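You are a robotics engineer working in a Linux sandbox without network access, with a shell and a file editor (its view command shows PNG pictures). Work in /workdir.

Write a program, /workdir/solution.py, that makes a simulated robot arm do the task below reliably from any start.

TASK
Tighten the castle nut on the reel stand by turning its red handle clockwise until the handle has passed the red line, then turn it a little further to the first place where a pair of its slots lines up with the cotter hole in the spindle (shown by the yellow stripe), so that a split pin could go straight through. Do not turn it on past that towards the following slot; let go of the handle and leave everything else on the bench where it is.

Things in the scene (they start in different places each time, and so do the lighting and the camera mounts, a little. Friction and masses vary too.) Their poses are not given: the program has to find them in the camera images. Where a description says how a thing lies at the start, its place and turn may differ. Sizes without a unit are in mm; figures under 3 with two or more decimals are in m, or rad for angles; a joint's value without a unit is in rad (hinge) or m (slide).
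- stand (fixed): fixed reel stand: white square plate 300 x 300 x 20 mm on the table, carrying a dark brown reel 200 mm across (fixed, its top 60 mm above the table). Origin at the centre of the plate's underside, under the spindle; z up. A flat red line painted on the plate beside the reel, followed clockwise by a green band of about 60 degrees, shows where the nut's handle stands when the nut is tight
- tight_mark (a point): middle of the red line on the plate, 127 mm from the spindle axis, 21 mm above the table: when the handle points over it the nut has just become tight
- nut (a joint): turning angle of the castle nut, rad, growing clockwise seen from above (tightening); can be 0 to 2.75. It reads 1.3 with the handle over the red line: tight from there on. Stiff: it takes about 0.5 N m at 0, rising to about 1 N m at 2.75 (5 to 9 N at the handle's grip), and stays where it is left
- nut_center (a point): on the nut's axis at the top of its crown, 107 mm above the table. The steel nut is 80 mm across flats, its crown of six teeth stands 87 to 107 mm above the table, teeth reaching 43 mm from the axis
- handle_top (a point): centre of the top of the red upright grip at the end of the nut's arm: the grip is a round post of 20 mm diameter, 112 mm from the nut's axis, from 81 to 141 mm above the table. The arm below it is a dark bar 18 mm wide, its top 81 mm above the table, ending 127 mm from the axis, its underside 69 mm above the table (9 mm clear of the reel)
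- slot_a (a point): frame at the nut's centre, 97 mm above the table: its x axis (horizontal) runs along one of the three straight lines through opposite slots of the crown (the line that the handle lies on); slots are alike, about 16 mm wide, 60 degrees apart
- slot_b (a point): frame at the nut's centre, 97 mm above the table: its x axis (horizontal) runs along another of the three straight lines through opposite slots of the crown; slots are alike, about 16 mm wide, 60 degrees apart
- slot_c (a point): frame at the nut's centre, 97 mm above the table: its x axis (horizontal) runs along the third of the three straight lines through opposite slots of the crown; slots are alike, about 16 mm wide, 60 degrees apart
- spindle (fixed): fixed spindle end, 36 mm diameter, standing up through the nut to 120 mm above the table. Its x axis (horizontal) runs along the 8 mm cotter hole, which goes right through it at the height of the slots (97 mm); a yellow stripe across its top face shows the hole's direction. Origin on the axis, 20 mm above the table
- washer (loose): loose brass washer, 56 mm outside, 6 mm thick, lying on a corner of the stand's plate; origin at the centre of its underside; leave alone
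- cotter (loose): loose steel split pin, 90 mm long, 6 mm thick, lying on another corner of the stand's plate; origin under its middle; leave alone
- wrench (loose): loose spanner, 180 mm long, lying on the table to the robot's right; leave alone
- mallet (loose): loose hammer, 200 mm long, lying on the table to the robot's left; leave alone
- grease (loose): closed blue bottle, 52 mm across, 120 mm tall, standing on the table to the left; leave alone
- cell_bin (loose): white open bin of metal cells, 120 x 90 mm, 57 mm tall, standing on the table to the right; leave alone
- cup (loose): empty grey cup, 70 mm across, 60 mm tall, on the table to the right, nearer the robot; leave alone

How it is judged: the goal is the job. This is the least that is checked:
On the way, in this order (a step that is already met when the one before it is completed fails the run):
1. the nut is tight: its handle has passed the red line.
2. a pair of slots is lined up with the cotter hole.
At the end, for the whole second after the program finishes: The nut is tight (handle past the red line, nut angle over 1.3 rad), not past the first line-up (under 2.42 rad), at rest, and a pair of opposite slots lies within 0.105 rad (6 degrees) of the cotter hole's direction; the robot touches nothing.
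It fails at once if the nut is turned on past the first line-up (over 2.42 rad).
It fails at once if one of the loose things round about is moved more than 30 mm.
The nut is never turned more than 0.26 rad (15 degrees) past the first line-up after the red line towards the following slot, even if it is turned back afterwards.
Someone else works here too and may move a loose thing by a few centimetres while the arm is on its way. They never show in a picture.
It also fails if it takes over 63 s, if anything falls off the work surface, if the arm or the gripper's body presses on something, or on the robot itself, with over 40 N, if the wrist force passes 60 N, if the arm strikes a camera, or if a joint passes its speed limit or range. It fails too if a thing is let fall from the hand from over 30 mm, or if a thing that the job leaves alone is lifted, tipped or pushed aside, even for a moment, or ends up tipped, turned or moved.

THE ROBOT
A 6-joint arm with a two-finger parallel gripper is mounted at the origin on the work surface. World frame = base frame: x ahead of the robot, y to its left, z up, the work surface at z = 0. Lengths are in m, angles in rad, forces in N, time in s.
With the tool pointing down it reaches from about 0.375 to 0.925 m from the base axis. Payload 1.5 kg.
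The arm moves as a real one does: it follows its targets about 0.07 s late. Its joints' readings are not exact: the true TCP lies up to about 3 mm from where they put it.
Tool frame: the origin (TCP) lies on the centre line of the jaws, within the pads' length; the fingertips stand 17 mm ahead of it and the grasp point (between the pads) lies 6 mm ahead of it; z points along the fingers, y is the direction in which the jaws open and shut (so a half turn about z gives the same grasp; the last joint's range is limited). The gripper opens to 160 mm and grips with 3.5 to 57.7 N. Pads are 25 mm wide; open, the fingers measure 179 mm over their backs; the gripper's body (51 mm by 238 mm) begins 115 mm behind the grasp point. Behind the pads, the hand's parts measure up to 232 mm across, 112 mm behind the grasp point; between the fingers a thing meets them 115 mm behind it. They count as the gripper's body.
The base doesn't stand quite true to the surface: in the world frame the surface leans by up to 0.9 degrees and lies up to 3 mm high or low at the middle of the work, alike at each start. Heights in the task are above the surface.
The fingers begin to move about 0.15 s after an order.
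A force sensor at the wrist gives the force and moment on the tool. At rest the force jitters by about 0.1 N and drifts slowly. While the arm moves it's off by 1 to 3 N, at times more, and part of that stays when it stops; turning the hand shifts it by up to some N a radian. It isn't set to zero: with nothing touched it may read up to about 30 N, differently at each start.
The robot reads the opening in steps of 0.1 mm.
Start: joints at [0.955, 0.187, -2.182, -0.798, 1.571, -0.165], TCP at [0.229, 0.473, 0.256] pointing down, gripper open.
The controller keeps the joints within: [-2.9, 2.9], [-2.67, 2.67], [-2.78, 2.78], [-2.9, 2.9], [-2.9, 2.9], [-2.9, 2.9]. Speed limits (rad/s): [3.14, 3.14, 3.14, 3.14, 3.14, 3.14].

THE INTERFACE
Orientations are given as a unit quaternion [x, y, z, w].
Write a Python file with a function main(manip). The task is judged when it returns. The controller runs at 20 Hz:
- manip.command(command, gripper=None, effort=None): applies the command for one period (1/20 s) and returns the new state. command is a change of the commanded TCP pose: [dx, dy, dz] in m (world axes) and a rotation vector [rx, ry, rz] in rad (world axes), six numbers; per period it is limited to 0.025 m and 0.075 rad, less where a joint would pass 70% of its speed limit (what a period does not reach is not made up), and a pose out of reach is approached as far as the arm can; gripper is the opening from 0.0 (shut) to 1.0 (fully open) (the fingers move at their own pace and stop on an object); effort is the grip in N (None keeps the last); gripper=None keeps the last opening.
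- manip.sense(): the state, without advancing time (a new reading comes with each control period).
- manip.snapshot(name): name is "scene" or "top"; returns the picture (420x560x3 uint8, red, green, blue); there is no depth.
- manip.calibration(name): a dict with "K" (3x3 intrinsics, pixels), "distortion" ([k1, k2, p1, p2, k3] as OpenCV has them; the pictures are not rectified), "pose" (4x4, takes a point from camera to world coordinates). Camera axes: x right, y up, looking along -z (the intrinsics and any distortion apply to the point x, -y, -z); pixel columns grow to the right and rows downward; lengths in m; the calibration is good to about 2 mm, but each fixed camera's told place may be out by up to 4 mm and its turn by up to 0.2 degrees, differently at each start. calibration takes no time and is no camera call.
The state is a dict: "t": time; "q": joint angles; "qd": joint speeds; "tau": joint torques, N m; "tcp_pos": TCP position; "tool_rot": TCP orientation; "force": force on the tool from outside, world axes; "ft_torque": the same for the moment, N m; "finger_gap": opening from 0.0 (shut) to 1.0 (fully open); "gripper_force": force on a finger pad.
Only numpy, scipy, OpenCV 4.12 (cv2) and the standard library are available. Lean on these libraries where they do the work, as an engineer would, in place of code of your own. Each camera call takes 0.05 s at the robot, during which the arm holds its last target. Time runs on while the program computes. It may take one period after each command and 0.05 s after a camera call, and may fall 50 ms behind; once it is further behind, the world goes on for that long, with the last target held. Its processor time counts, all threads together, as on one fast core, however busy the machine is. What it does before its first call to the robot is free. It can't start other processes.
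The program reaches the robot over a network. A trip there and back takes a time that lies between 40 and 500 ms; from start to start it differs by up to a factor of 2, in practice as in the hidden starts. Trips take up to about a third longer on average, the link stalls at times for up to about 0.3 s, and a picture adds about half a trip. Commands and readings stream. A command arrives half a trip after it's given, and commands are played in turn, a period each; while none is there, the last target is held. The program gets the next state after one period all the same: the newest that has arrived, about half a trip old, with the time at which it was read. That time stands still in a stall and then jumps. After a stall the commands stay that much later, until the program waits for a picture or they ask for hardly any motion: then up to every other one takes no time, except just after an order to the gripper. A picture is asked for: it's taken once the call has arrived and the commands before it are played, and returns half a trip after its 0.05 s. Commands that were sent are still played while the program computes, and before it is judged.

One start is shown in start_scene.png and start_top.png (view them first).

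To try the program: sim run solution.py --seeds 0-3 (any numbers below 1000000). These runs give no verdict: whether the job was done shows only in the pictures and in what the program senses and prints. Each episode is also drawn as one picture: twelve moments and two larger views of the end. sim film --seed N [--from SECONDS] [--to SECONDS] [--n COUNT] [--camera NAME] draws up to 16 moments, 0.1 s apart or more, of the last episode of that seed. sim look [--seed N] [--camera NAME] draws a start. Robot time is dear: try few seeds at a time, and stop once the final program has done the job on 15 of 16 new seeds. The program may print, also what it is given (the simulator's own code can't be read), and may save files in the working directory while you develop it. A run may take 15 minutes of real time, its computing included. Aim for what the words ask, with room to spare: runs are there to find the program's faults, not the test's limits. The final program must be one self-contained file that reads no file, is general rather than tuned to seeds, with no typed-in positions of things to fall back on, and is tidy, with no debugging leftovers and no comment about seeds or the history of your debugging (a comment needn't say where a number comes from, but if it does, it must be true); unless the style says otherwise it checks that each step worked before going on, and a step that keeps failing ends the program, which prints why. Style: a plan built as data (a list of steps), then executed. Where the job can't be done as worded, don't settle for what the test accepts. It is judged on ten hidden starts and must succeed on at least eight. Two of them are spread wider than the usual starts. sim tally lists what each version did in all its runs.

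View /workdir/start_scene.png

View /workdir/start_top.png

```bash
cd /workdir; ls -la; sim --help; sim run --help; sim look --help; sim film --help; python3 -c "import cv2,scipy,numpy;print(cv2.__version__,scipy.__version__,numpy.__version__)"; nproc
```

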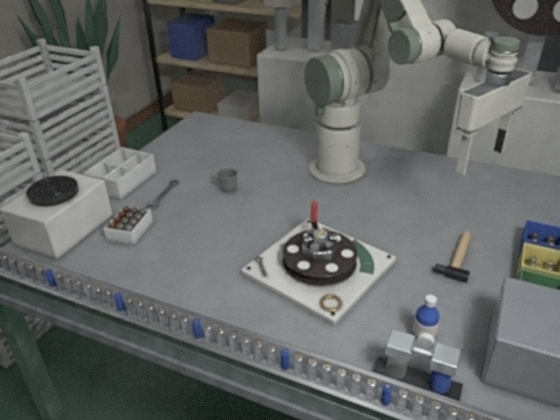

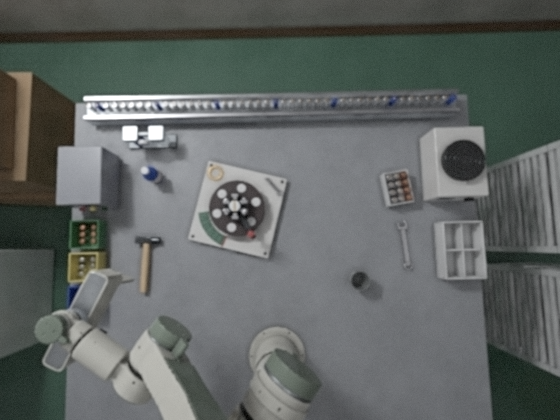

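```text
total 640
drwxr-xr-x  3 agent agent   4096 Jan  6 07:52 .
drwxr-xr-x 23 root  root    4096 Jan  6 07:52 ..
drwxr-xr-x  2 agent agent   4096 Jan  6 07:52 pics
-rw-r--r--  1 agent agent 325419 Jan  1  1970 start_scene.png
-rw-r--r--  1 agent agent 311529 Jan  1  1970 start_top.png
usage: sim [-h] {run,look,film,tally} ...

positional arguments:
  {run,look,film,tally}

options:
  -h, --help            show this help message and exit
usage: sim run [-h] [--seeds SEEDS] [--film] program

positional arguments:
  program

options:
  -h, --help     show this help message and exit
  --seeds SEEDS
  --film
usage: sim look [-h] [--seed SEED] [--camera CAMERA]

options:
  -h, --help       show this help message and exit
  --seed SEED
  --camera CAMERA
usage: sim film [-h] [--seed SEED] [--from START] [--to STOP] [--n N]
                [--camera CAMERA]

options:
  -h, --help       show this help message and exit
  --seed SEED
  --from START
  --to STOP
  --n N
  --camera CAMERA
4.12.0 1.16.1 2.3.5
4
```

```bash
cd /workdir; mkdir -p data; cat > grab.py <<'E'
import numpy as np, pickle, os, time
def main(manip):
    s=manip.sense(); print(s)
    d={'s':s}
    for n in('top','scene'):
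        d[n+'_cal']=manip.calibration(n); print(d[n+'_cal'])
        d[n]=[manip.snapshot(n) for _ in range(8)]
        print(manip.sense()['t'])
    k=len(os.listdir('data'))
    pickle.dump(d,open('data/g%03d_%d.pkl'%(k,int(d['top'][0].sum())),'wb'))
E
sim run grab.py --seeds 0-3; ls data pics; sim look --seed 5; ls pics
```

```text
seed 0: ran (5.96 s)
  peaks (forces smoothed over 0.04 s; joint_speed as a share of its limit): {'wrist_N': 0.04, 'joint_speed': 0.0}
  printed:
    {'t': 0.0, 'q': array([ 0.95488357,  0.1870157 , -2.18157855, -0.79187768,  1.57089363,
           -0.16520521]), 'qd': array([ 0.00115193, -0.00066084, -0.00171011, -0.00152374, -0.00159303,
           -0.00013388]), 'tau': array([-4.91905416e-01, -3.38973278e+01,  2.16829582e+01, -5.01486279e+00,
           -2.06304249e-02,  7.22549439e-04]), 'tcp_pos': array([0.22778145, 0.4713158 , 0.25426966]), 'tool_rot': array([ 0.84722789,  0.53122136, -0.00275107,  0.00109373]), 'force': array([  6.46436939,  12.63828637, -21.18276542]), 'ft_torque': array([ 0.29709476, -0.3767034 , -0.13338621]), 'gripper_force': 0.0, 'finger_gap': 1.0003250812703177}
    {'K': array([[354.29432717,   0.        , 276.2089632 ],
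           [  0.        , 354.29432717, 210.40793926],
           [  0.        ,   0.        ,   1.        ]]), 'distortion': array([0.0072692, 0.       , 0.       , 0.       , 0.       ]), 'pose': array([[-5.90255960e-03,  9.94540308e-01, -1.04186059e-01,
             3.77767365e-01],
           [-9.99982166e-01, -5.77570530e-03,  1.51923021e-03,
            -3.97621885e-03],
           [ 9.09187705e-04,  1.04193169e-01,  9.94556664e-01,
             1.29788419e+00],
           [ 0.00000000e+00,  0.00000000e+00,  0.00000000e+00,
             1.00000000e+00]])}
    2.2333
    {'K': array([[519.20519131,   0.        , 278.77046781],
           [  0.        , 519.20519131, 212.0960767 ],
           [  0.        ,   0.        ,   1.        ]]), 'distortion': array([0.01325324, 0.        , 0.        , 0.        , 0.        ]), 'pose': array([[-0.43158449, -0.52464528,  0.73381343,  1.53472213],
           [ 0.90199702, -0.26151283,  0.34352934,  0.50037646],
           [ 0.01167058,  0.81015947,  0.58609337,  0.93366734],
           [ 0.        ,  0.        ,  0.        ,  1.        ]])}
    4.5833
seed 1: ran (5.6 s)
  peaks (forces smoothed over 0.04 s; joint_speed as a share of its limit): {'wrist_N': 0.04, 'joint_speed': 0.0}
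  printed:
    {'t': 0.0, 'q': array([ 0.95488604,  0.18701796, -2.18158199, -0.79188014,  1.57089432,
           -0.16519868]), 'qd': array([-0.00015294,  0.000259  , -0.0014318 , -0.00081694,  0.00203801,
            0.00151257]), 'tau': array([-4.90715861e-01, -3.39045210e+01,  2.16856732e+01, -5.01404815e+00,
           -1.45687203e-02,  3.63663247e-03]), 'tcp_pos': array([0.2277794 , 0.47131543, 0.25426749]), 'tool_rot': array([ 0.84722897,  0.53121963, -0.0027527 ,  0.00109405]), 'force': array([  1.94110897, -11.89603326,  -5.45815025]), 'ft_torque': array([-0.12225176,  0.05621767, -0.15620073]), 'gripper_force': 0.0, 'finger_gap': 1.0003250812703177}
    {'K': array([[354.29432717,   0.        , 276.2089632 ],
           [  0.        , 354.29432717, 210.40793926],
           [  0.        ,   0.        ,   1.        ]]), 'distortion': array([0.0072692, 0.       , 0.       , 0.       , 0.       ]), 'pose': array([[-2.01459990e-02,  9.93414896e-01, -1.12787338e-01,
             3.62956459e-01],
           [-9.99792539e-01, -2.03561264e-02, -7.11601674e-04,
             5.81662768e-03],
           [-3.00282900e-03,  1.12749603e-01,  9.93618896e-01,
             1.32068773e+00],
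           [ 0.00000000e+00,  0.00000000e+00,  0.00000000e+00,
             1.00000000e+00]])}
    2.0917
    {'K': array([[519.20519131,   0.        , 278.77046781],
           [  0.        , 519.20519131, 212.0960767 ],
           [  0.        ,   0.        ,   1.        ]]), 'distortion': array([0.01325324, 0.        , 0.        , 0.        , 0.        ]), 'pose': array([[-0.40944331, -0.52125858,  0.74876276,  1.53629466],
           [ 0.91225817, -0.24460302,  0.32856413,  0.4784182 ],
           [ 0.01188275,  0.81759333,  0.57567347,  0.89716721],
           [ 0.        ,  0.        ,  0.        ,  1.        ]])}
    4.225
seed 2: ran (5.86 s)
  peaks (forces smoothed over 0.04 s; joint_speed as a share of its limit): {'wrist_N': 0.04, 'joint_speed': 0.0}
  printed:
    {'t': 0.0, 'q': array([ 0.95488936,  0.18701804, -2.18158041, -0.79187791,  1.57089164,
           -0.1651967 ]), 'qd': array([-3.88245624e-04, -9.19114389e-04,  1.37947081e-03, -5.75910621e-05,
            1.12370070e-03, -1.52136338e-03]), 'tau': array([-4.91885710e-01, -3.39093564e+01,  2.16827438e+01, -5.01497215e+00,
           -2.01326776e-02, -5.42306634e-03]), 'tcp_pos': array([0.22777852, 0.47131595, 0.25426769]), 'tool_rot': array([ 0.84722861,  0.5312202 , -0.00275252,  0.00109543]), 'force': array([ -0.48141302,  -4.65844043, -18.13791532]), 'ft_torque': array([ 0.18442787,  0.23332249, -0.06384635]), 'gripper_force': 0.0, 'finger_gap': 1.0003250812703177}
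    {'K': array([[354.29432717,   0.        , 276.2089632 ],
           [  0.        , 354.29432717, 210.40793926],
           [  0.        ,   0.        ,   1.        ]]), 'distortion': array([0.0072692, 0.       , 0.       , 0.       , 0.       ]), 'pose': array([[ 0.01510491,  0.99404849, -0.10788627,  0.37266218],
           [-0.99958395,  0.01766374,  0.02280167,  0.02372509],
           [ 0.02457164,  0.10749697,  0.99390172,  1.32368764],
           [ 0.        ,  0.        ,  0.        ,  1.        ]])}
    2.2
    {'K': array([[519.20519131,   0.        , 278.77046781],
           [  0.        , 519.20519131, 212.0960767 ],
           [  0.        ,   0.        ,   1.        ]]), 'distortion': array([0.01325324, 0.        , 0.        , 0.        , 0.        ]), 'pose': array([[-0.42707998, -0.52910157,  0.73324908,  1.55455101],
           [ 0.90408171, -0.23600644,  0.3562825 ,  0.50493536],
           [-0.01545813,  0.81507821,  0.57914468,  0.92123058],
           [ 0.        ,  0.        ,  0.        ,  1.        ]])}
    4.4833
seed 3: ran (5.82 s)
  peaks (forces smoothed over 0.04 s; joint_speed as a share of its limit): {'wrist_N': 0.04, 'joint_speed': 0.0}
  printed:
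    {'t': 0.0, 'q': array([ 0.95488696,  0.1870176 , -2.18158287, -0.79187819,  1.57089765,
           -0.16519998]), 'qd': array([-0.000699  ,  0.00086917,  0.00038603,  0.00031803, -0.00039243,
           -0.00107824]), 'tau': array([-4.96476906e-01, -3.39174803e+01,  2.16815080e+01, -5.00881794e+00,
           -1.75441205e-02, -2.25831647e-03]), 'tcp_pos': array([0.22777774, 0.47131539, 0.25426689]), 'tool_rot': array([ 0.84722838,  0.53122057, -0.00275448,  0.00109299]), 'force': array([ 5.91900307, -0.11280679,  0.37890958]), 'ft_torque': array([-0.00426279, -0.07715063, -0.03441131]), 'gripper_force': 0.0, 'finger_gap': 1.0003250812703177}
    {'K': array([[354.29432717,   0.        , 276.2089632 ],
           [  0.        , 354.29432717, 210.40793926],
           [  0.        ,   0.        ,   1.        ]]), 'distortion': array([0.0072692, 0.       , 0.       , 0.       , 0.       ]), 'pose': array([[ 0.02318123,  0.99654533, -0.07974979,  0.38593689],
           [-0.9996827 ,  0.02231982, -0.01167615,  0.00680096],
           [-0.00985581,  0.07999515,  0.99674653,  1.32487211],
           [ 0.        ,  0.        ,  0.        ,  1.        ]])}
    2.1833
    {'K': array([[519.20519131,   0.        , 278.77046781],
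           [  0.        , 519.20519131, 212.0960767 ],
           [  0.        ,   0.        ,   1.        ]]), 'distortion': array([0.01325324, 0.        , 0.        , 0.        , 0.        ]), 'pose': array([[-4.24979696e-01, -5.27293060e-01,  7.35767822e-01,
             1.55313508e+00],
           [ 9.05202138e-01, -2.46514110e-01,  3.46178975e-01,
             4.89041709e-01],
           [-1.16062106e-03,  8.13137641e-01,  5.82070297e-01,
             9.22357245e-01],
           [ 0.00000000e+00,  0.00000000e+00,  0.00000000e+00,
             1.00000000e+00]])}
    4.4333
4 run
data:
g000_86348468.pkl
g001_67221914.pkl
g002_73732459.pkl
g003_79786883.pkl

pics:
picture: /workdir/pics/look_1.png
look_1.png
```

```bash
cd /workdir; cat > view.py <<'E'
import numpy as np, pickle, glob, cv2,sys
def proj(c,P):
    T=np.linalg.inv(c['pose']); p=(np.atleast_2d(P)@T[:3,:3].T+T[:3,3])*[1,-1,-1]
    return cv2.projectPoints(p,np.zeros(3),np.zeros(3),c['K'],c['distortion'])[0][:,0]
rows=[]
for f in sorted(glob.glob('data/g*.pkl'))[:4]:
    d=pickle.load(open(f,'rb')); r=[]
    for n,h in(('top',70),('scene',100)):
        a=np.array(d[n],float); print(n,a.std(0).mean())
        u,v=proj(d[n+'_cal'],[.55,.05,.05])[0].astype(int)
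        m=a.mean(0)[v-h:v+h,u-h:u+h]
        r.append(cv2.resize(m,(800,800),interpolation=cv2.INTER_CUBIC))
    rows.append(np.hstack(r))
cv2.imwrite('v0.png',np.vstack(rows[:2])[...,::-1].clip(0,255).astype('u1'))
cv2.imwrite('v1.png',np.vstack(rows[2:])[...,::-1].clip(0,255).astype('u1'))
E
python3 view.py
```

View /workdir/v0.png

View /workdir/v1.png

View /workdir/pics/look_1.png

```text
top 1.6772529208279336
scene 1.8737270416222502
top 2.0588325363107334
scene 1.8906035092479492
top 1.9231691353035234
scene 1.8720482140485237
top 1.801253204553191
scene 1.8461021214118976
```

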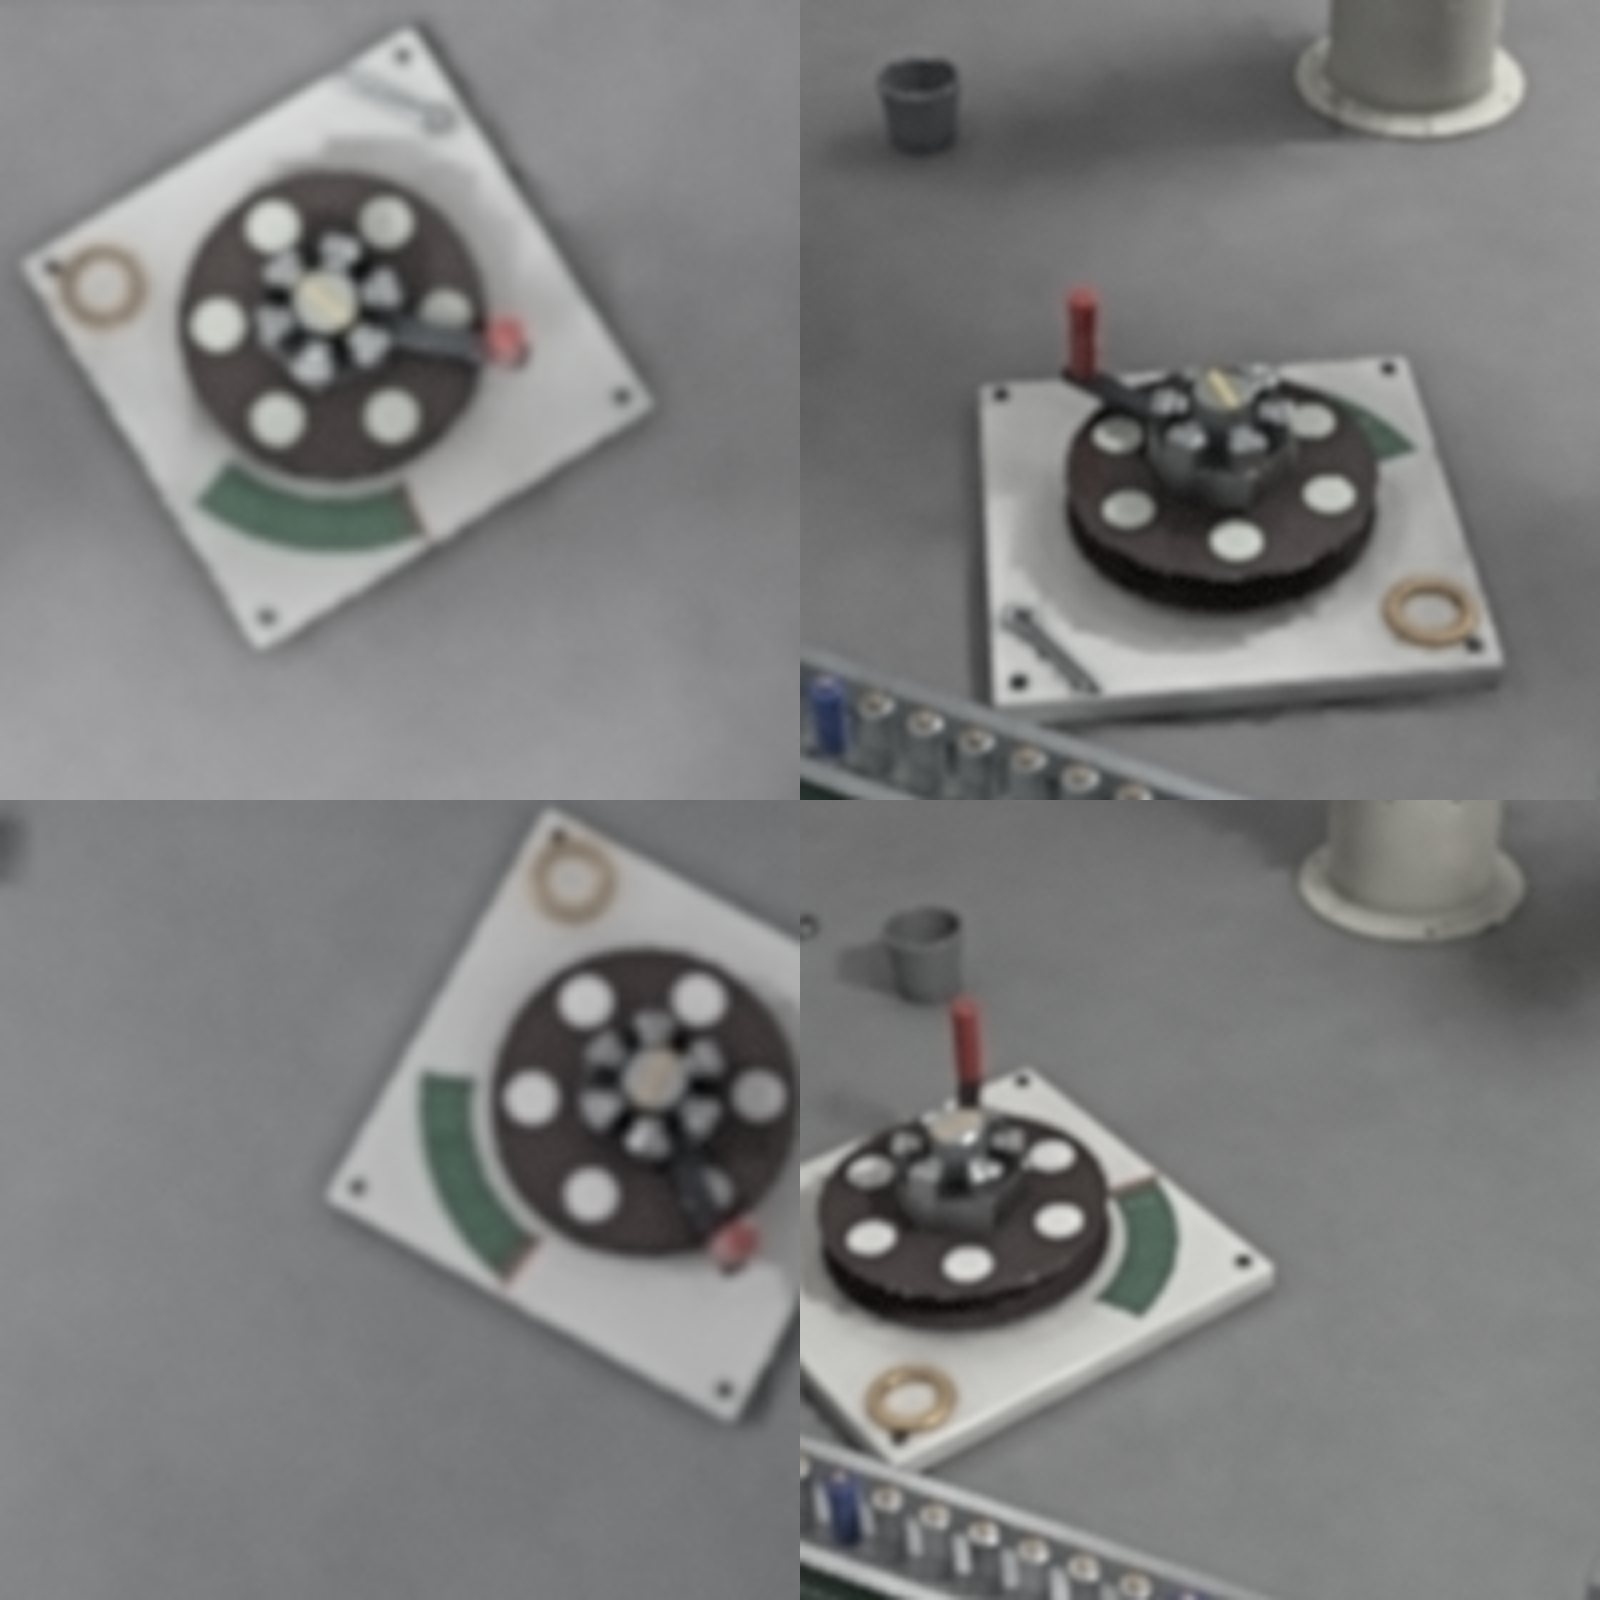

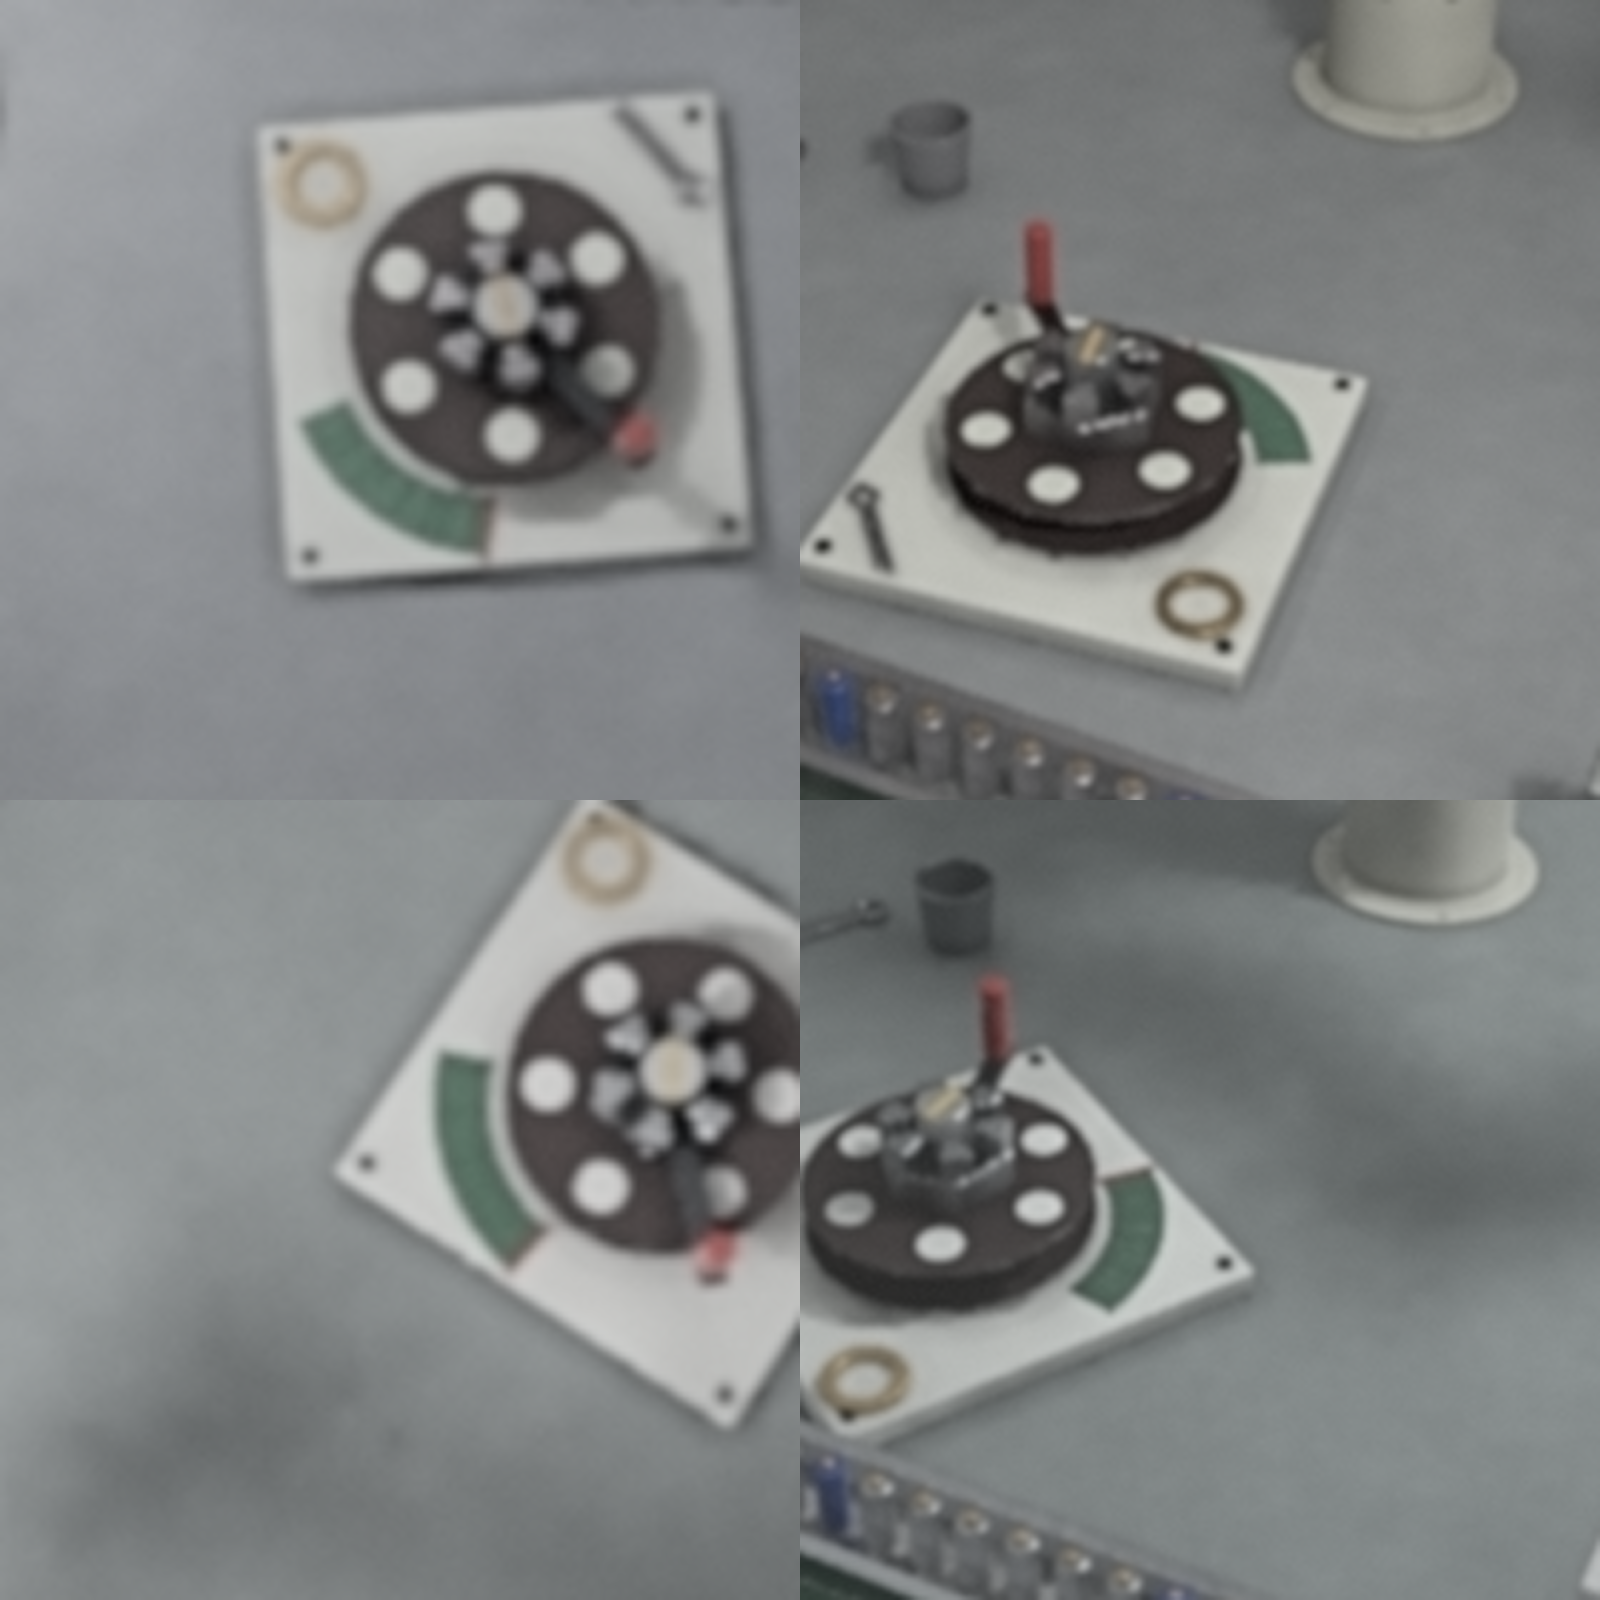

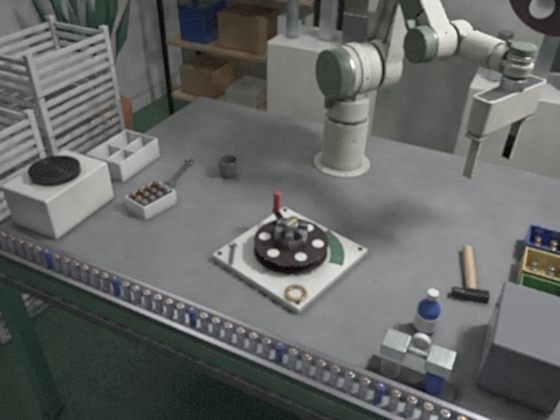

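```bash
cd /workdir; cat > rect.py <<'E'
import numpy as np, pickle, glob, cv2,sys
from scipy import ndimage as ni
def proj(c,P):
    T=np.linalg.inv(c['pose']); p=(np.atleast_2d(P)@T[:3,:3].T+T[:3,3])*[1,-1,-1]
    xy=p[:,:2]/p[:,2:]; xy=xy*(1+c['distortion'][0]*(xy**2).sum(1,keepdims=True))
    return xy*c['K'][0,0]+c['K'][:2,2]
def rect(im,c,ctr,z,h,st,yaw=0):
    g=np.arange(-h,h+st/2,st); X,Y=np.meshgrid(g,-g)
    X,Y=X*np.cos(yaw)-Y*np.sin(yaw),X*np.sin(yaw)+Y*np.cos(yaw)
    uv=proj(c,np.c_[X.ravel()+ctr[0],Y.ravel()+ctr[1],np.full(X.size,z)]).reshape(*X.shape,2).astype('f4')
    return cv2.remap(im.astype('f4'),uv,None,cv2.INTER_CUBIC)
if __name__=='__main__':
  rows=[];r2=[]
  for f in sorted(glob.glob('data/g*.pkl'))[:4]:
    d=pickle.load(open(f,'rb')); r=[]
    for n in('top','scene'):
        im=np.mean(d[n],0); c=d[n+'_cal']
        R=rect(im,c,(.6,0),.06,.4,.002).mean(2).astype('f4')
        g=np.arange(-60,61)*.002; rr=np.hypot(*np.meshgrid(g,g))
        s=cv2.matchTemplate(R,(rr>.1).astype('f4'),cv2.TM_CCOEFF_NORMED,mask=((rr<.12)&(rr>.09)).astype('f4'))
        v,u=np.unravel_index(np.nanargmax(s),s.shape); ctr=(.2+(u+60)*.002,.4-(v+60)*.002)
        R=rect(im,c,ctr,.06,.12,.0005).mean(2)
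        l,k=ni.label(R>(R.max()+R.min())*.52)
        pts=[(np.array(ni.center_of_mass(l==i))[::-1]-240)*[.5,-.5] for i in range(1,k+1) if 2500<(l==i).sum()<4500]
        print(n,ctr,s.max(),[(round(np.hypot(*p),1),round(np.degrees(np.arctan2(p[1],p[0]))%60,1)) for p in pts])
        r.append(rect(im,c,ctr,.02,.2,.001)[:400,:400])
        u,v=proj(c,[*ctr,.12])[0].round().astype(int)
        p=im[v-10:v+10,u-10:u+10]
        y=(p[...,0]+p[...,1])/2-p[...,2]
        print(y.min(),y.max())
        r2.append(cv2.resize(np.vstack([p,np.dstack([y*5+60]*3),np.dstack([(p[...,0]-p[...,1])*5+128]*3)]),None,fx=10,fy=10,interpolation=cv2.INTER_NEAREST))
    rows.append(np.vstack(r))
  cv2.imwrite('v0.png',np.hstack(rows)[...,::-1].clip(0,255).astype('u1'))
  cv2.imwrite('v1.png',np.hstack(r2)[...,::-1].clip(0,255).astype('u1'))
E
python3 rect.py
```

View /workdir/v0.png

View /workdir/v1.png

```text
top (np.float64(0.6020000000000001), np.float64(0.09200000000000003)) 0.7400786 [(np.float64(73.6), np.float64(28.3)), (np.float64(69.7), np.float64(28.2)), (np.float64(68.4), np.float64(31.0)), (np.float64(74.8), np.float64(32.6))]
-3.375 22.625
scene (np.float64(0.654), np.float64(0.10200000000000004)) 0.48450124 [(np.float64(72.5), np.float64(4.9)), (np.float64(33.3), np.float64(48.5)), (np.float64(105.0), np.float64(51.0)), (np.float64(116.2), np.float64(21.7)), (np.float64(53.0), np.float64(57.0))]
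-2.4375 30.9375
top (np.float64(0.618), np.float64(-0.10399999999999998)) 0.7992282 [(np.float64(73.8), np.float64(29.6)), (np.float64(75.4), np.float64(32.0)), (np.float64(70.3), np.float64(29.6)), (np.float64(73.8), np.float64(34.2)), (np.float64(71.8), np.float64(34.2))]
-2.6875 14.125
scene (np.float64(0.656), np.float64(-0.07999999999999996)) 0.48241258 [(np.float64(68.2), np.float64(5.0)), (np.float64(33.8), np.float64(42.4)), (np.float64(101.5), np.float64(50.1)), (np.float64(55.9), np.float64(59.5)), (np.float64(94.8), np.float64(8.8))]
-1.875 16.8125
top (np.float64(0.5980000000000001), np.float64(-0.01200000000000001)) 0.69772345 [(np.float64(148.6), np.float64(14.9)), (np.float64(76.1), np.float64(3.9)), (np.float64(72.1), np.float64(2.1)), (np.float64(68.4), np.float64(3.8)), (np.float64(72.3), np.float64(9.2)), (np.float64(70.8), np.float64(9.7))]
-2.5 14.75
scene (np.float64(0.634), np.float64(0.006000000000000005)) 0.51018214 [(np.float64(52.8), np.float64(31.0)), (np.float64(86.0), np.float64(28.2)), (np.float64(41.8), np.float64(52.7)), (np.float64(72.1), np.float64(39.2))]
-0.4375 30.3125
top (np.float64(0.62), np.float64(-0.11399999999999999)) 0.8091531 [(np.float64(75.2), np.float64(25.9)), (np.float64(72.8), np.float64(24.1)), (np.float64(74.5), np.float64(28.4)), (np.float64(70.6), np.float64(27.3))]
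-3.25 19.6875
scene (np.float64(0.656), np.float64(-0.09799999999999998)) 0.4344852 [(np.float64(70.7), np.float64(7.2)), (np.float64(109.6), np.float64(47.6)), (np.float64(25.3), np.float64(42.7)), (np.float64(122.6), np.float64(27.6)), (np.float64(103.3), np.float64(0.3))]
-2.75 22.6875
```

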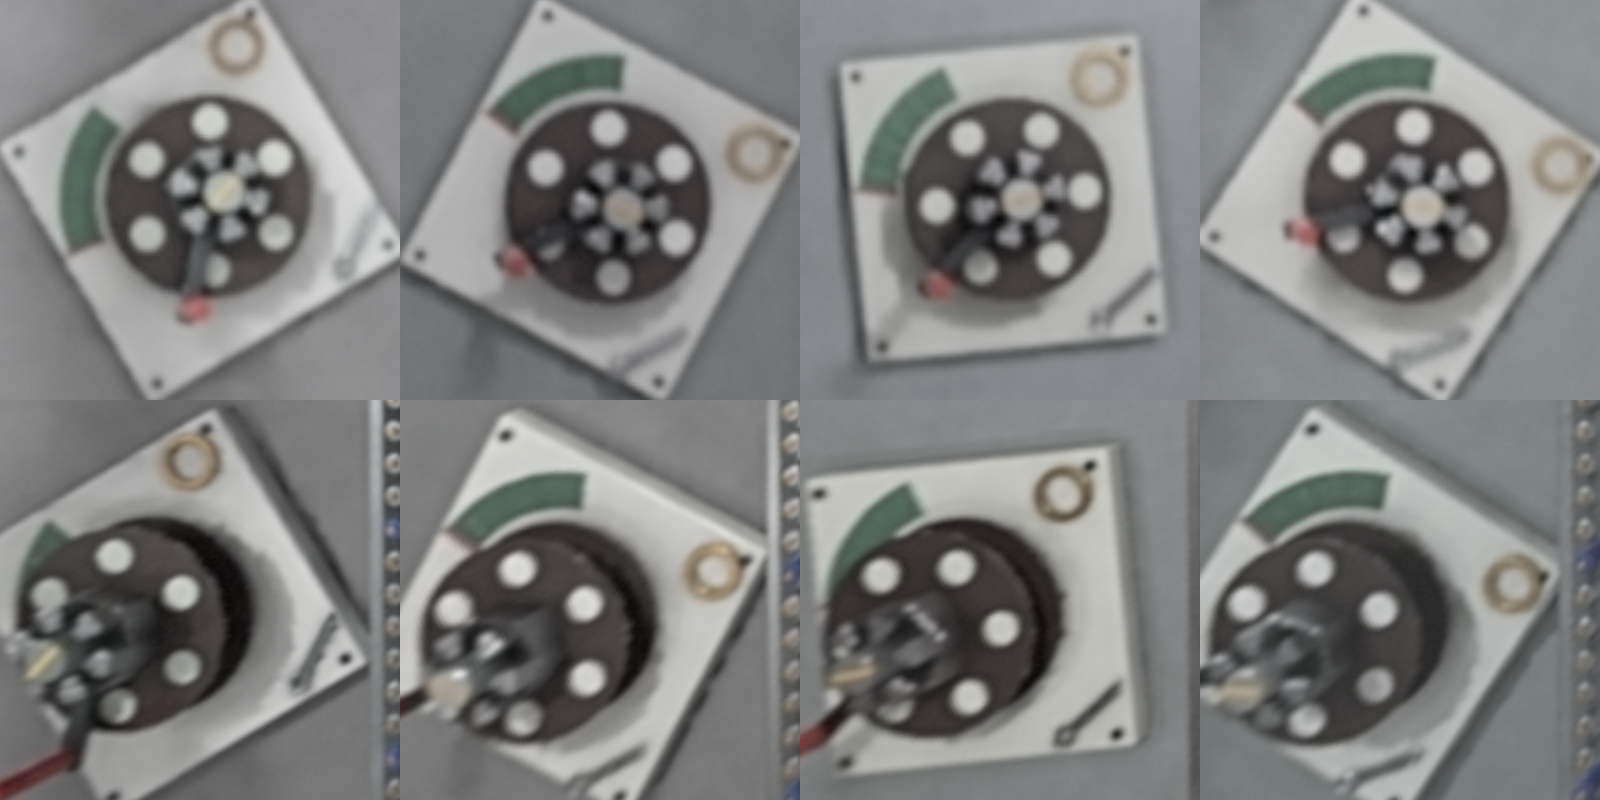

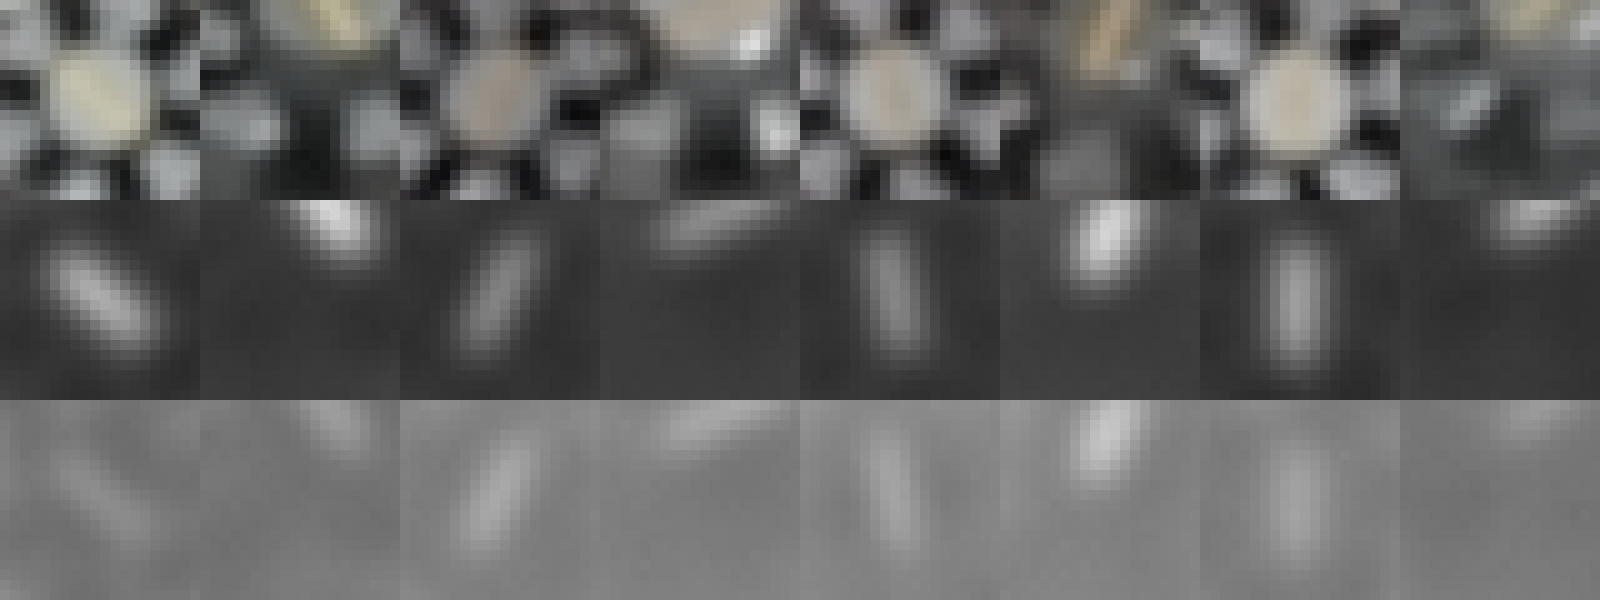

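```bash
cd /workdir; cat > vis.py <<'E'
import cv2
import numpy as np
from scipy.optimize import least_squares

REEL_RADIUS, REEL_TOP = 0.100, 0.060
DOT_CIRCLE, DOT_RADIUS = 0.072, 0.016
CROWN_RADIUS = 0.046
SPINDLE_TOP = 0.120
STRIPE_LENGTH, STRIPE_WIDTH = 0.034, 0.006
HANDLE_RADIUS, POST_RADIUS, POST_BOTTOM, POST_TOP = 0.112, 0.010, 0.081, 0.141
MARK_RADIUS, MARK_HEIGHT = 0.127, 0.021
PITCH = np.pi / 3
class StepFailed(Exception): pass
def require(c, why):
    if not c: raise StepFailed(why)
def wrap(a, period=2*np.pi): return (a + period/2) % period - period/2
def polar(centre, radius, angle, z):
    return np.stack(np.broadcast_arrays(centre[0] + radius*np.cos(angle), centre[1] + radius*np.sin(angle), z), -1)

class View:
    def __init__(self, cal, pictures):
        self.K, self.distortion = cal["K"], cal["distortion"]
        self.eye = cal["pose"][:3, 3]
        self.axes = cal["pose"][:3, :3] * [1, -1, -1]
        rgb = np.mean(pictures, axis=0, dtype=np.float32)
        self.rgb=rgb
        self.grey = rgb.mean(axis=2)
        self.warm = rgb @ np.float32([0.6, 0.4, -1.0])
        self.red = rgb[..., 0] - rgb[..., 1]
    def project(self, points):
        local = (points.reshape(-1, 3) - self.eye) @ self.axes
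        px = cv2.projectPoints(local, np.zeros(3), np.zeros(3), self.K, self.distortion)[0]
        return px.reshape(*points.shape[:-1], 2)
    def sample(self, image, points):
        return cv2.remap(image, self.project(points).astype(np.float32), None, cv2.INTER_LINEAR)
    def fit(self, image, shape, guess, margin, dbg=None):
        outline = self.project(shape(guess)[0])
        low = np.floor(outline.min(axis=0) - margin).astype(int)
        high = np.ceil(outline.max(axis=0) + margin).astype(int) + 1
        cols, rows = np.arange(low[0], high[0]), np.arange(low[1], high[1])
        window = np.ix_(rows, cols)
        seen = image[window].ravel()
        backdrop = np.c_[np.ones(seen.size), cv2.GaussianBlur(self.grey,(0,0),1.0)[window].ravel()]
        def leftover(basis):
            return seen - basis @ np.linalg.lstsq(basis, seen, rcond=None)[0]
        def residual(p):
            points, layers = shape(p[:-1])
            u, v = self.project(points).T
            across = np.exp(-0.5 * ((cols[:, None] - u) / p[-1]) ** 2)
            down = np.exp(-0.5 * ((rows[:, None] - v) / p[-1]) ** 2)
            return leftover(np.column_stack([backdrop] + [((down * w) @ across.T).ravel() for w in layers]))
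        r = least_squares(residual, [*guess, 1.3], x_scale="jac", max_nfev=25)
        cov=np.linalg.inv(r.jac.T@r.jac)*r.fun.var()
        if dbg is not None: dbg.append((image[window], r.fun.reshape(len(rows),-1)))
        return r.x, 1 - r.fun.var() / leftover(backdrop).var(), np.sqrt(np.diag(cov))

def find_reel(top):
    cell = 0.004
    x, y = np.meshgrid(np.arange(0.1, 1.1, cell), np.arange(-0.7, 0.7, cell))
    plan = top.sample(top.grey, np.dstack([x, y, np.full_like(x, REEL_TOP)]))
    half = 28
    dx, dy = np.meshgrid(*[np.arange(-half, half + 1) * cell] * 2)
    r, a = np.hypot(dx, dy), np.arctan2(dy, dx)
    scores = []
    for turn in np.arange(0, PITCH, PITCH / 8):
        dots = abs(r * np.exp(1j * wrap(a - turn, PITCH)) - DOT_CIRCLE) < DOT_RADIUS
        pattern = np.where(r < CROWN_RADIUS, 0.3, dots | (r > REEL_RADIUS))
        scores.append(cv2.matchTemplate(plan, pattern.astype(np.float32), cv2.TM_CCOEFF_NORMED))
    S=np.max(scores, axis=0)
    _, score, _, (col, row) = cv2.minMaxLoc(S)
    S[max(0,row-25):row+25,max(0,col-25):col+25]=0
    return np.array([x[row + half, col + half], y[row + half, col + half]]), score, S.max()

def find_stripe(view, near, dbg=None, L=STRIPE_LENGTH, W=STRIPE_WIDTH):
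    disc = polar(near, *np.meshgrid(np.arange(0, 0.025, 0.002), np.arange(0, 2*np.pi, 0.15)), SPINDLE_TOP)
    centre = disc.reshape(-1, 3)[view.sample(cv2.GaussianBlur(view.warm, (0, 0), 2.0), disc).argmax(), :2]
    along, across = np.meshgrid(np.linspace(-0.475, 0.475, 20) * L, np.array([-1,0,1])/3 * W)
    bar = (along + 1j * across).ravel()
    def shape(p):
        return polar(p[:2], abs(bar), np.angle(bar) + p[2], SPINDLE_TOP), [np.ones(bar.size)]
    turns = np.arange(0, np.pi, 0.1)
    turn = turns[view.sample(view.warm, np.array([shape([*centre, t])[0] for t in turns])).sum(axis=1).argmax()]
    return view.fit(view.warm, shape, [*centre, turn], 4, dbg)

def find_handle(view, axis, dbg=None, free=False, ch='warm', shade=True):
    turns = np.arange(0, 2 * np.pi, 0.02)
    turn = turns[view.sample(view.red, polar(axis, HANDLE_RADIUS, turns[:, None], np.linspace(POST_BOTTOM+.01, POST_TOP, 8))).sum(axis=1).argmax()]
    sight = view.eye - polar(axis, HANDLE_RADIUS, turn, POST_TOP)
    k = np.arange(60) + 0.5
    cap = polar((0, 0), POST_RADIUS * np.sqrt(k / k.size), k * 2.4, POST_TOP)
    side, z = (g.ravel() for g in np.meshgrid(np.linspace(-0.9, 0.9, 10), np.linspace(POST_BOTTOM+.001, POST_TOP-.001, 24)))
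    wall = polar((0, 0), POST_RADIUS, np.arctan2(sight[1], sight[0]) + np.arcsin(side), z)
    points = np.vstack([cap, wall])
    layers = [np.r_[np.ones(len(cap)), 0 * side], np.r_[np.zeros(len(cap)), 1 + 0 * side]]+([np.r_[np.zeros(len(cap)), side]] if shade else [])
    def shape(p):
        return points + polar(axis, p[1] if free else HANDLE_RADIUS, p[0], 0), layers
    return view.fit(getattr(view,ch), shape, [turn]+([HANDLE_RADIUS] if free else []), 4, dbg)

def find_mark(top, axis):
    turns = np.radians(np.arange(0, 360, 0.5))
    ring = top.sample(top.red, polar(axis, MARK_RADIUS + np.linspace(-0.008, 0.008, 5), turns[:, None], MARK_HEIGHT)).mean(axis=1)
    return turns, ring
E
cat > t1.py <<'E'
from vis import *
import pickle,glob,time
np.set_printoptions(precision=2,suppress=True,linewidth=200)
D=np.degrees
tiles=[]
for f in sorted(glob.glob('data/g*.pkl')):
    d=pickle.load(open(f,'rb')); t=time.time()
    V={n:View(d[n+'_cal'],d[n]) for n in('top','scene')}
    c,*sc=find_reel(V['top']); print(f,c,sc,time.time()-t)
    dbg=[]
    for n,v in V.items():
        p,q,s=find_stripe(v,c,dbg)
        halves=[D(find_stripe(View(d[n+'_cal'],d[n][i:i+2]),c)[0][2]) for i in (0,2,4,6)]
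        print(' ',n,p[:2]*1e3,'ang %.2f +- %.2f blur %.2f q %.3f'%(D(p[2]),D(s[2]),p[3],q),np.array(halves),[round(find_stripe(v,c,L=L)[1],3) for L in(.03,.032,.034,.036,.038)])
        for ch in('warm','red'):
          for sh in (1,0):
            h,q,s=find_handle(v,p[:2],dbg if sh else None,ch=ch,shade=sh); h2,q2,_=find_handle(v,p[:2],free=True,ch=ch,shade=sh)
            print('     handle',ch,sh,'%.2f +- %.2f blur %.2f q %.3f | free %.2f r %.1f'%(D(h[0]),D(s[0]),h[1],q,D(h2[0]),h2[1]*1e3))
        if n=='top':
            tu,ring=find_mark(v,p[:2]); i=np.argmin(np.convolve(np.r_[ring,ring],np.ones(120),'same')[300:1020])+300
            print('   band centre',i/2%360,np.roll(ring,-i)[44:76].round())
    row=[]
    for a,b in dbg:
        T=np.zeros((40,50)); T[:a.shape[0],:a.shape[1]]=a[:40,:25]/a.max(); T[:a.shape[0],25:25+a.shape[1]]=b[:40,:25]/a.max()*2+.5; row.append(T)
    tiles.append(np.hstack(row))
cv2.imwrite('v0.png',cv2.resize((np.vstack(tiles)*255).clip(0,255).astype('u1'),None,fx=5,fy=5,interpolation=0))
E
python3 t1.py
```

View /workdir/v0.png

```text
data/g000_86348468.pkl [0.6  0.09] [0.772820770740509, np.float32(0.42506006)] 0.09672093391418457
  top [605.39  92.77] ang 47.52 +- 0.57 blur 2.23 q 0.972 [47.23 47.87 47.47 47.5 ] [np.float64(0.929), np.float64(0.953), np.float64(0.972), np.float64(0.984), np.float64(0.974)]
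     handle warm 1 256.50 +- 0.12 blur 2.02 q 0.975 | free 256.56 r 110.2
     handle warm 0 256.18 +- 0.12 blur 2.07 q 0.971 | free 256.60 r 110.6
     handle red 1 256.30 +- 0.09 blur 2.13 q 0.988 | free 256.33 r 110.4
     handle red 0 255.90 +- 0.10 blur 2.18 q 0.980 | free 256.34 r 110.5
   band centre 168.5 [-22. -21. -21. -21. -21. -20. -20. -19. -19. -18. -17. -16. -14. -13. -11.  -9.  -8.  -6.  -4.  -3.  -1.   0.   1.   2.   3.   3.   3.   3.   3.   3.   3.   2.]
  scene [614.95  89.69] ang 47.35 +- 0.27 blur 2.23 q 0.989 [47.3  47.25 47.53 47.32] [np.float64(0.952), np.float64(0.974), np.float64(0.989), np.float64(0.996), np.float64(0.996)]
     handle warm 1 257.08 +- 0.07 blur 2.16 q 0.969 | free 257.79 r 109.6
     handle warm 0 256.26 +- 0.04 blur 2.05 q 0.963 | free 257.70 r 109.3
     handle red 1 256.98 +- 0.07 blur 2.27 q 0.971 | free 257.61 r 109.8
     handle red 0 256.25 +- 0.04 blur 2.18 q 0.966 | free 257.52 r 109.6
data/g001_67221914.pkl [ 0.62 -0.1 ] [0.7571336627006531, np.float32(0.45406792)] 0.07603073120117188
  top [ 621.98 -103.23] ang 154.23 +- 0.76 blur 2.04 q 0.940 [154.03 154.16 154.67 154.05] [np.float64(0.881), np.float64(0.915), np.float64(0.94), np.float64(0.959), np.float64(0.972)]
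     handle warm 1 205.46 +- 0.10 blur 2.17 q 0.983 | free 205.56 r 111.5
     handle warm 0 205.28 +- 0.10 blur 2.18 q 0.981 | free 205.57 r 111.4
     handle red 1 205.11 +- 0.05 blur 2.18 q 0.995 | free 205.19 r 111.6
     handle red 0 204.90 +- 0.05 blur 2.20 q 0.993 | free 205.17 r 111.4
   band centre 110.0 [-20. -20. -20. -19. -19. -19. -18. -17. -16. -15. -14. -13. -11.  -9.  -7.  -5.  -3.  -1.   1.   3.   5.   6.   7.   8.   8.   8.   8.   8.   7.   7.   6.   5.]
  scene [618.4  -95.26] ang 153.42 +- 1.24 blur 1.96 q 0.891 [153.4  153.52 153.51 153.27] [np.float64(0.869), np.float64(0.895), np.float64(0.891), np.float64(0.895), np.float64(0.904)]
     handle warm 1 208.21 +- 0.06 blur 2.16 q 0.986 | free 208.06 r 109.3
     handle warm 0 206.50 +- 0.02 blur 1.75 q 0.980 | free 206.41 r 109.9
     handle red 1 207.87 +- 0.05 blur 2.06 q 0.989 | free 207.80 r 109.7
     handle red 0 206.46 +- 0.02 blur 1.78 q 0.983 | free 206.39 r 110.3
data/g002_73732459.pkl [ 0.6  -0.01] [0.7198145985603333, np.float32(0.3621173)] 0.063201904296875
  top [602.52  -9.55] ang 12.28 +- 0.66 blur 2.08 q 0.959 [12.29 12.49 12.24 12.11] [np.float64(0.909), np.float64(0.94), np.float64(0.959), np.float64(0.974), np.float64(0.981)]
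     handle warm 1 225.34 +- 0.10 blur 2.17 q 0.986 | free 225.47 r 111.0
     handle warm 0 225.24 +- 0.10 blur 2.17 q 0.985 | free 225.47 r 111.3
     handle red 1 225.06 +- 0.06 blur 2.21 q 0.995 | free 225.17 r 111.1
     handle red 0 224.89 +- 0.06 blur 2.23 q 0.993 | free 225.17 r 111.1
   band centre 144.0 [-22. -22. -22. -22. -21. -21. -20. -20. -19. -18. -17. -15. -14. -12. -10.  -8.  -6.  -5.  -3.  -1.   1.   2.   3.   4.   5.   5.   5.   5.   5.   4.   4.   3.]
  scene [603.94  -7.23] ang 10.05 +- 0.54 blur 2.33 q 0.984 [ 9.87 10.26  9.96 10.11] [np.float64(0.977), np.float64(0.982), np.float64(0.984), np.float64(0.984), np.float64(0.981)]
     handle warm 1 226.10 +- 0.09 blur 1.90 q 0.949 | free 226.08 r 111.8
     handle warm 0 225.06 +- 0.04 blur 1.73 q 0.946 | free 225.28 r 110.6
     handle red 1 225.69 +- 0.06 blur 1.94 q 0.975 | free 225.67 r 114.5
     handle red 0 225.02 +- 0.03 blur 1.87 q 0.974 | free 224.79 r 113.5
data/g003_79786883.pkl [ 0.62 -0.11] [0.7632696032524109, np.float32(0.49166125)] 0.06006360054016113
  top [ 621.95 -111.25] ang 177.72 +- 0.51 blur 2.35 q 0.978 [177.36 178.22 177.59 177.73] [np.float64(0.932), np.float64(0.96), np.float64(0.978), np.float64(0.986), np.float64(0.988)]
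     handle warm 1 192.32 +- 0.08 blur 2.03 q 0.983 | free 192.80 r 110.3
     handle warm 0 192.19 +- 0.07 blur 2.04 q 0.983 | free 192.86 r 110.6
     handle red 1 192.07 +- 0.06 blur 2.08 q 0.992 | free 192.46 r 110.5
     handle red 0 191.95 +- 0.04 blur 2.10 q 0.992 | free 192.52 r 110.8
   band centre 105.0 [-23. -23. -23. -22. -22. -22. -21. -20. -19. -18. -17. -16. -14. -12. -10.  -8.  -6.  -4.  -2.   0.   2.   4.   5.   6.   6.   6.   6.   6.   6.   5.   5.   4.]
  scene [ 609.12 -114.11] ang -7.94 +- 0.30 blur 2.31 q 0.991 [-8.41 -7.65 -7.76 -7.94] [np.float64(0.969), np.float64(0.983), np.float64(0.991), np.float64(0.994), np.float64(0.991)]
     handle warm 1 192.93 +- 0.04 blur 2.08 q 0.988 | free 192.98 r 112.4
     handle warm 0 191.97 +- 0.03 blur 2.00 q 0.977 | free 192.17 r 113.2
     handle red 1 192.88 +- 0.03 blur 2.13 q 0.992 | free 192.96 r 112.6
     handle red 0 191.94 +- 0.03 blur 2.08 q 0.980 | free 192.16 r 113.3
```

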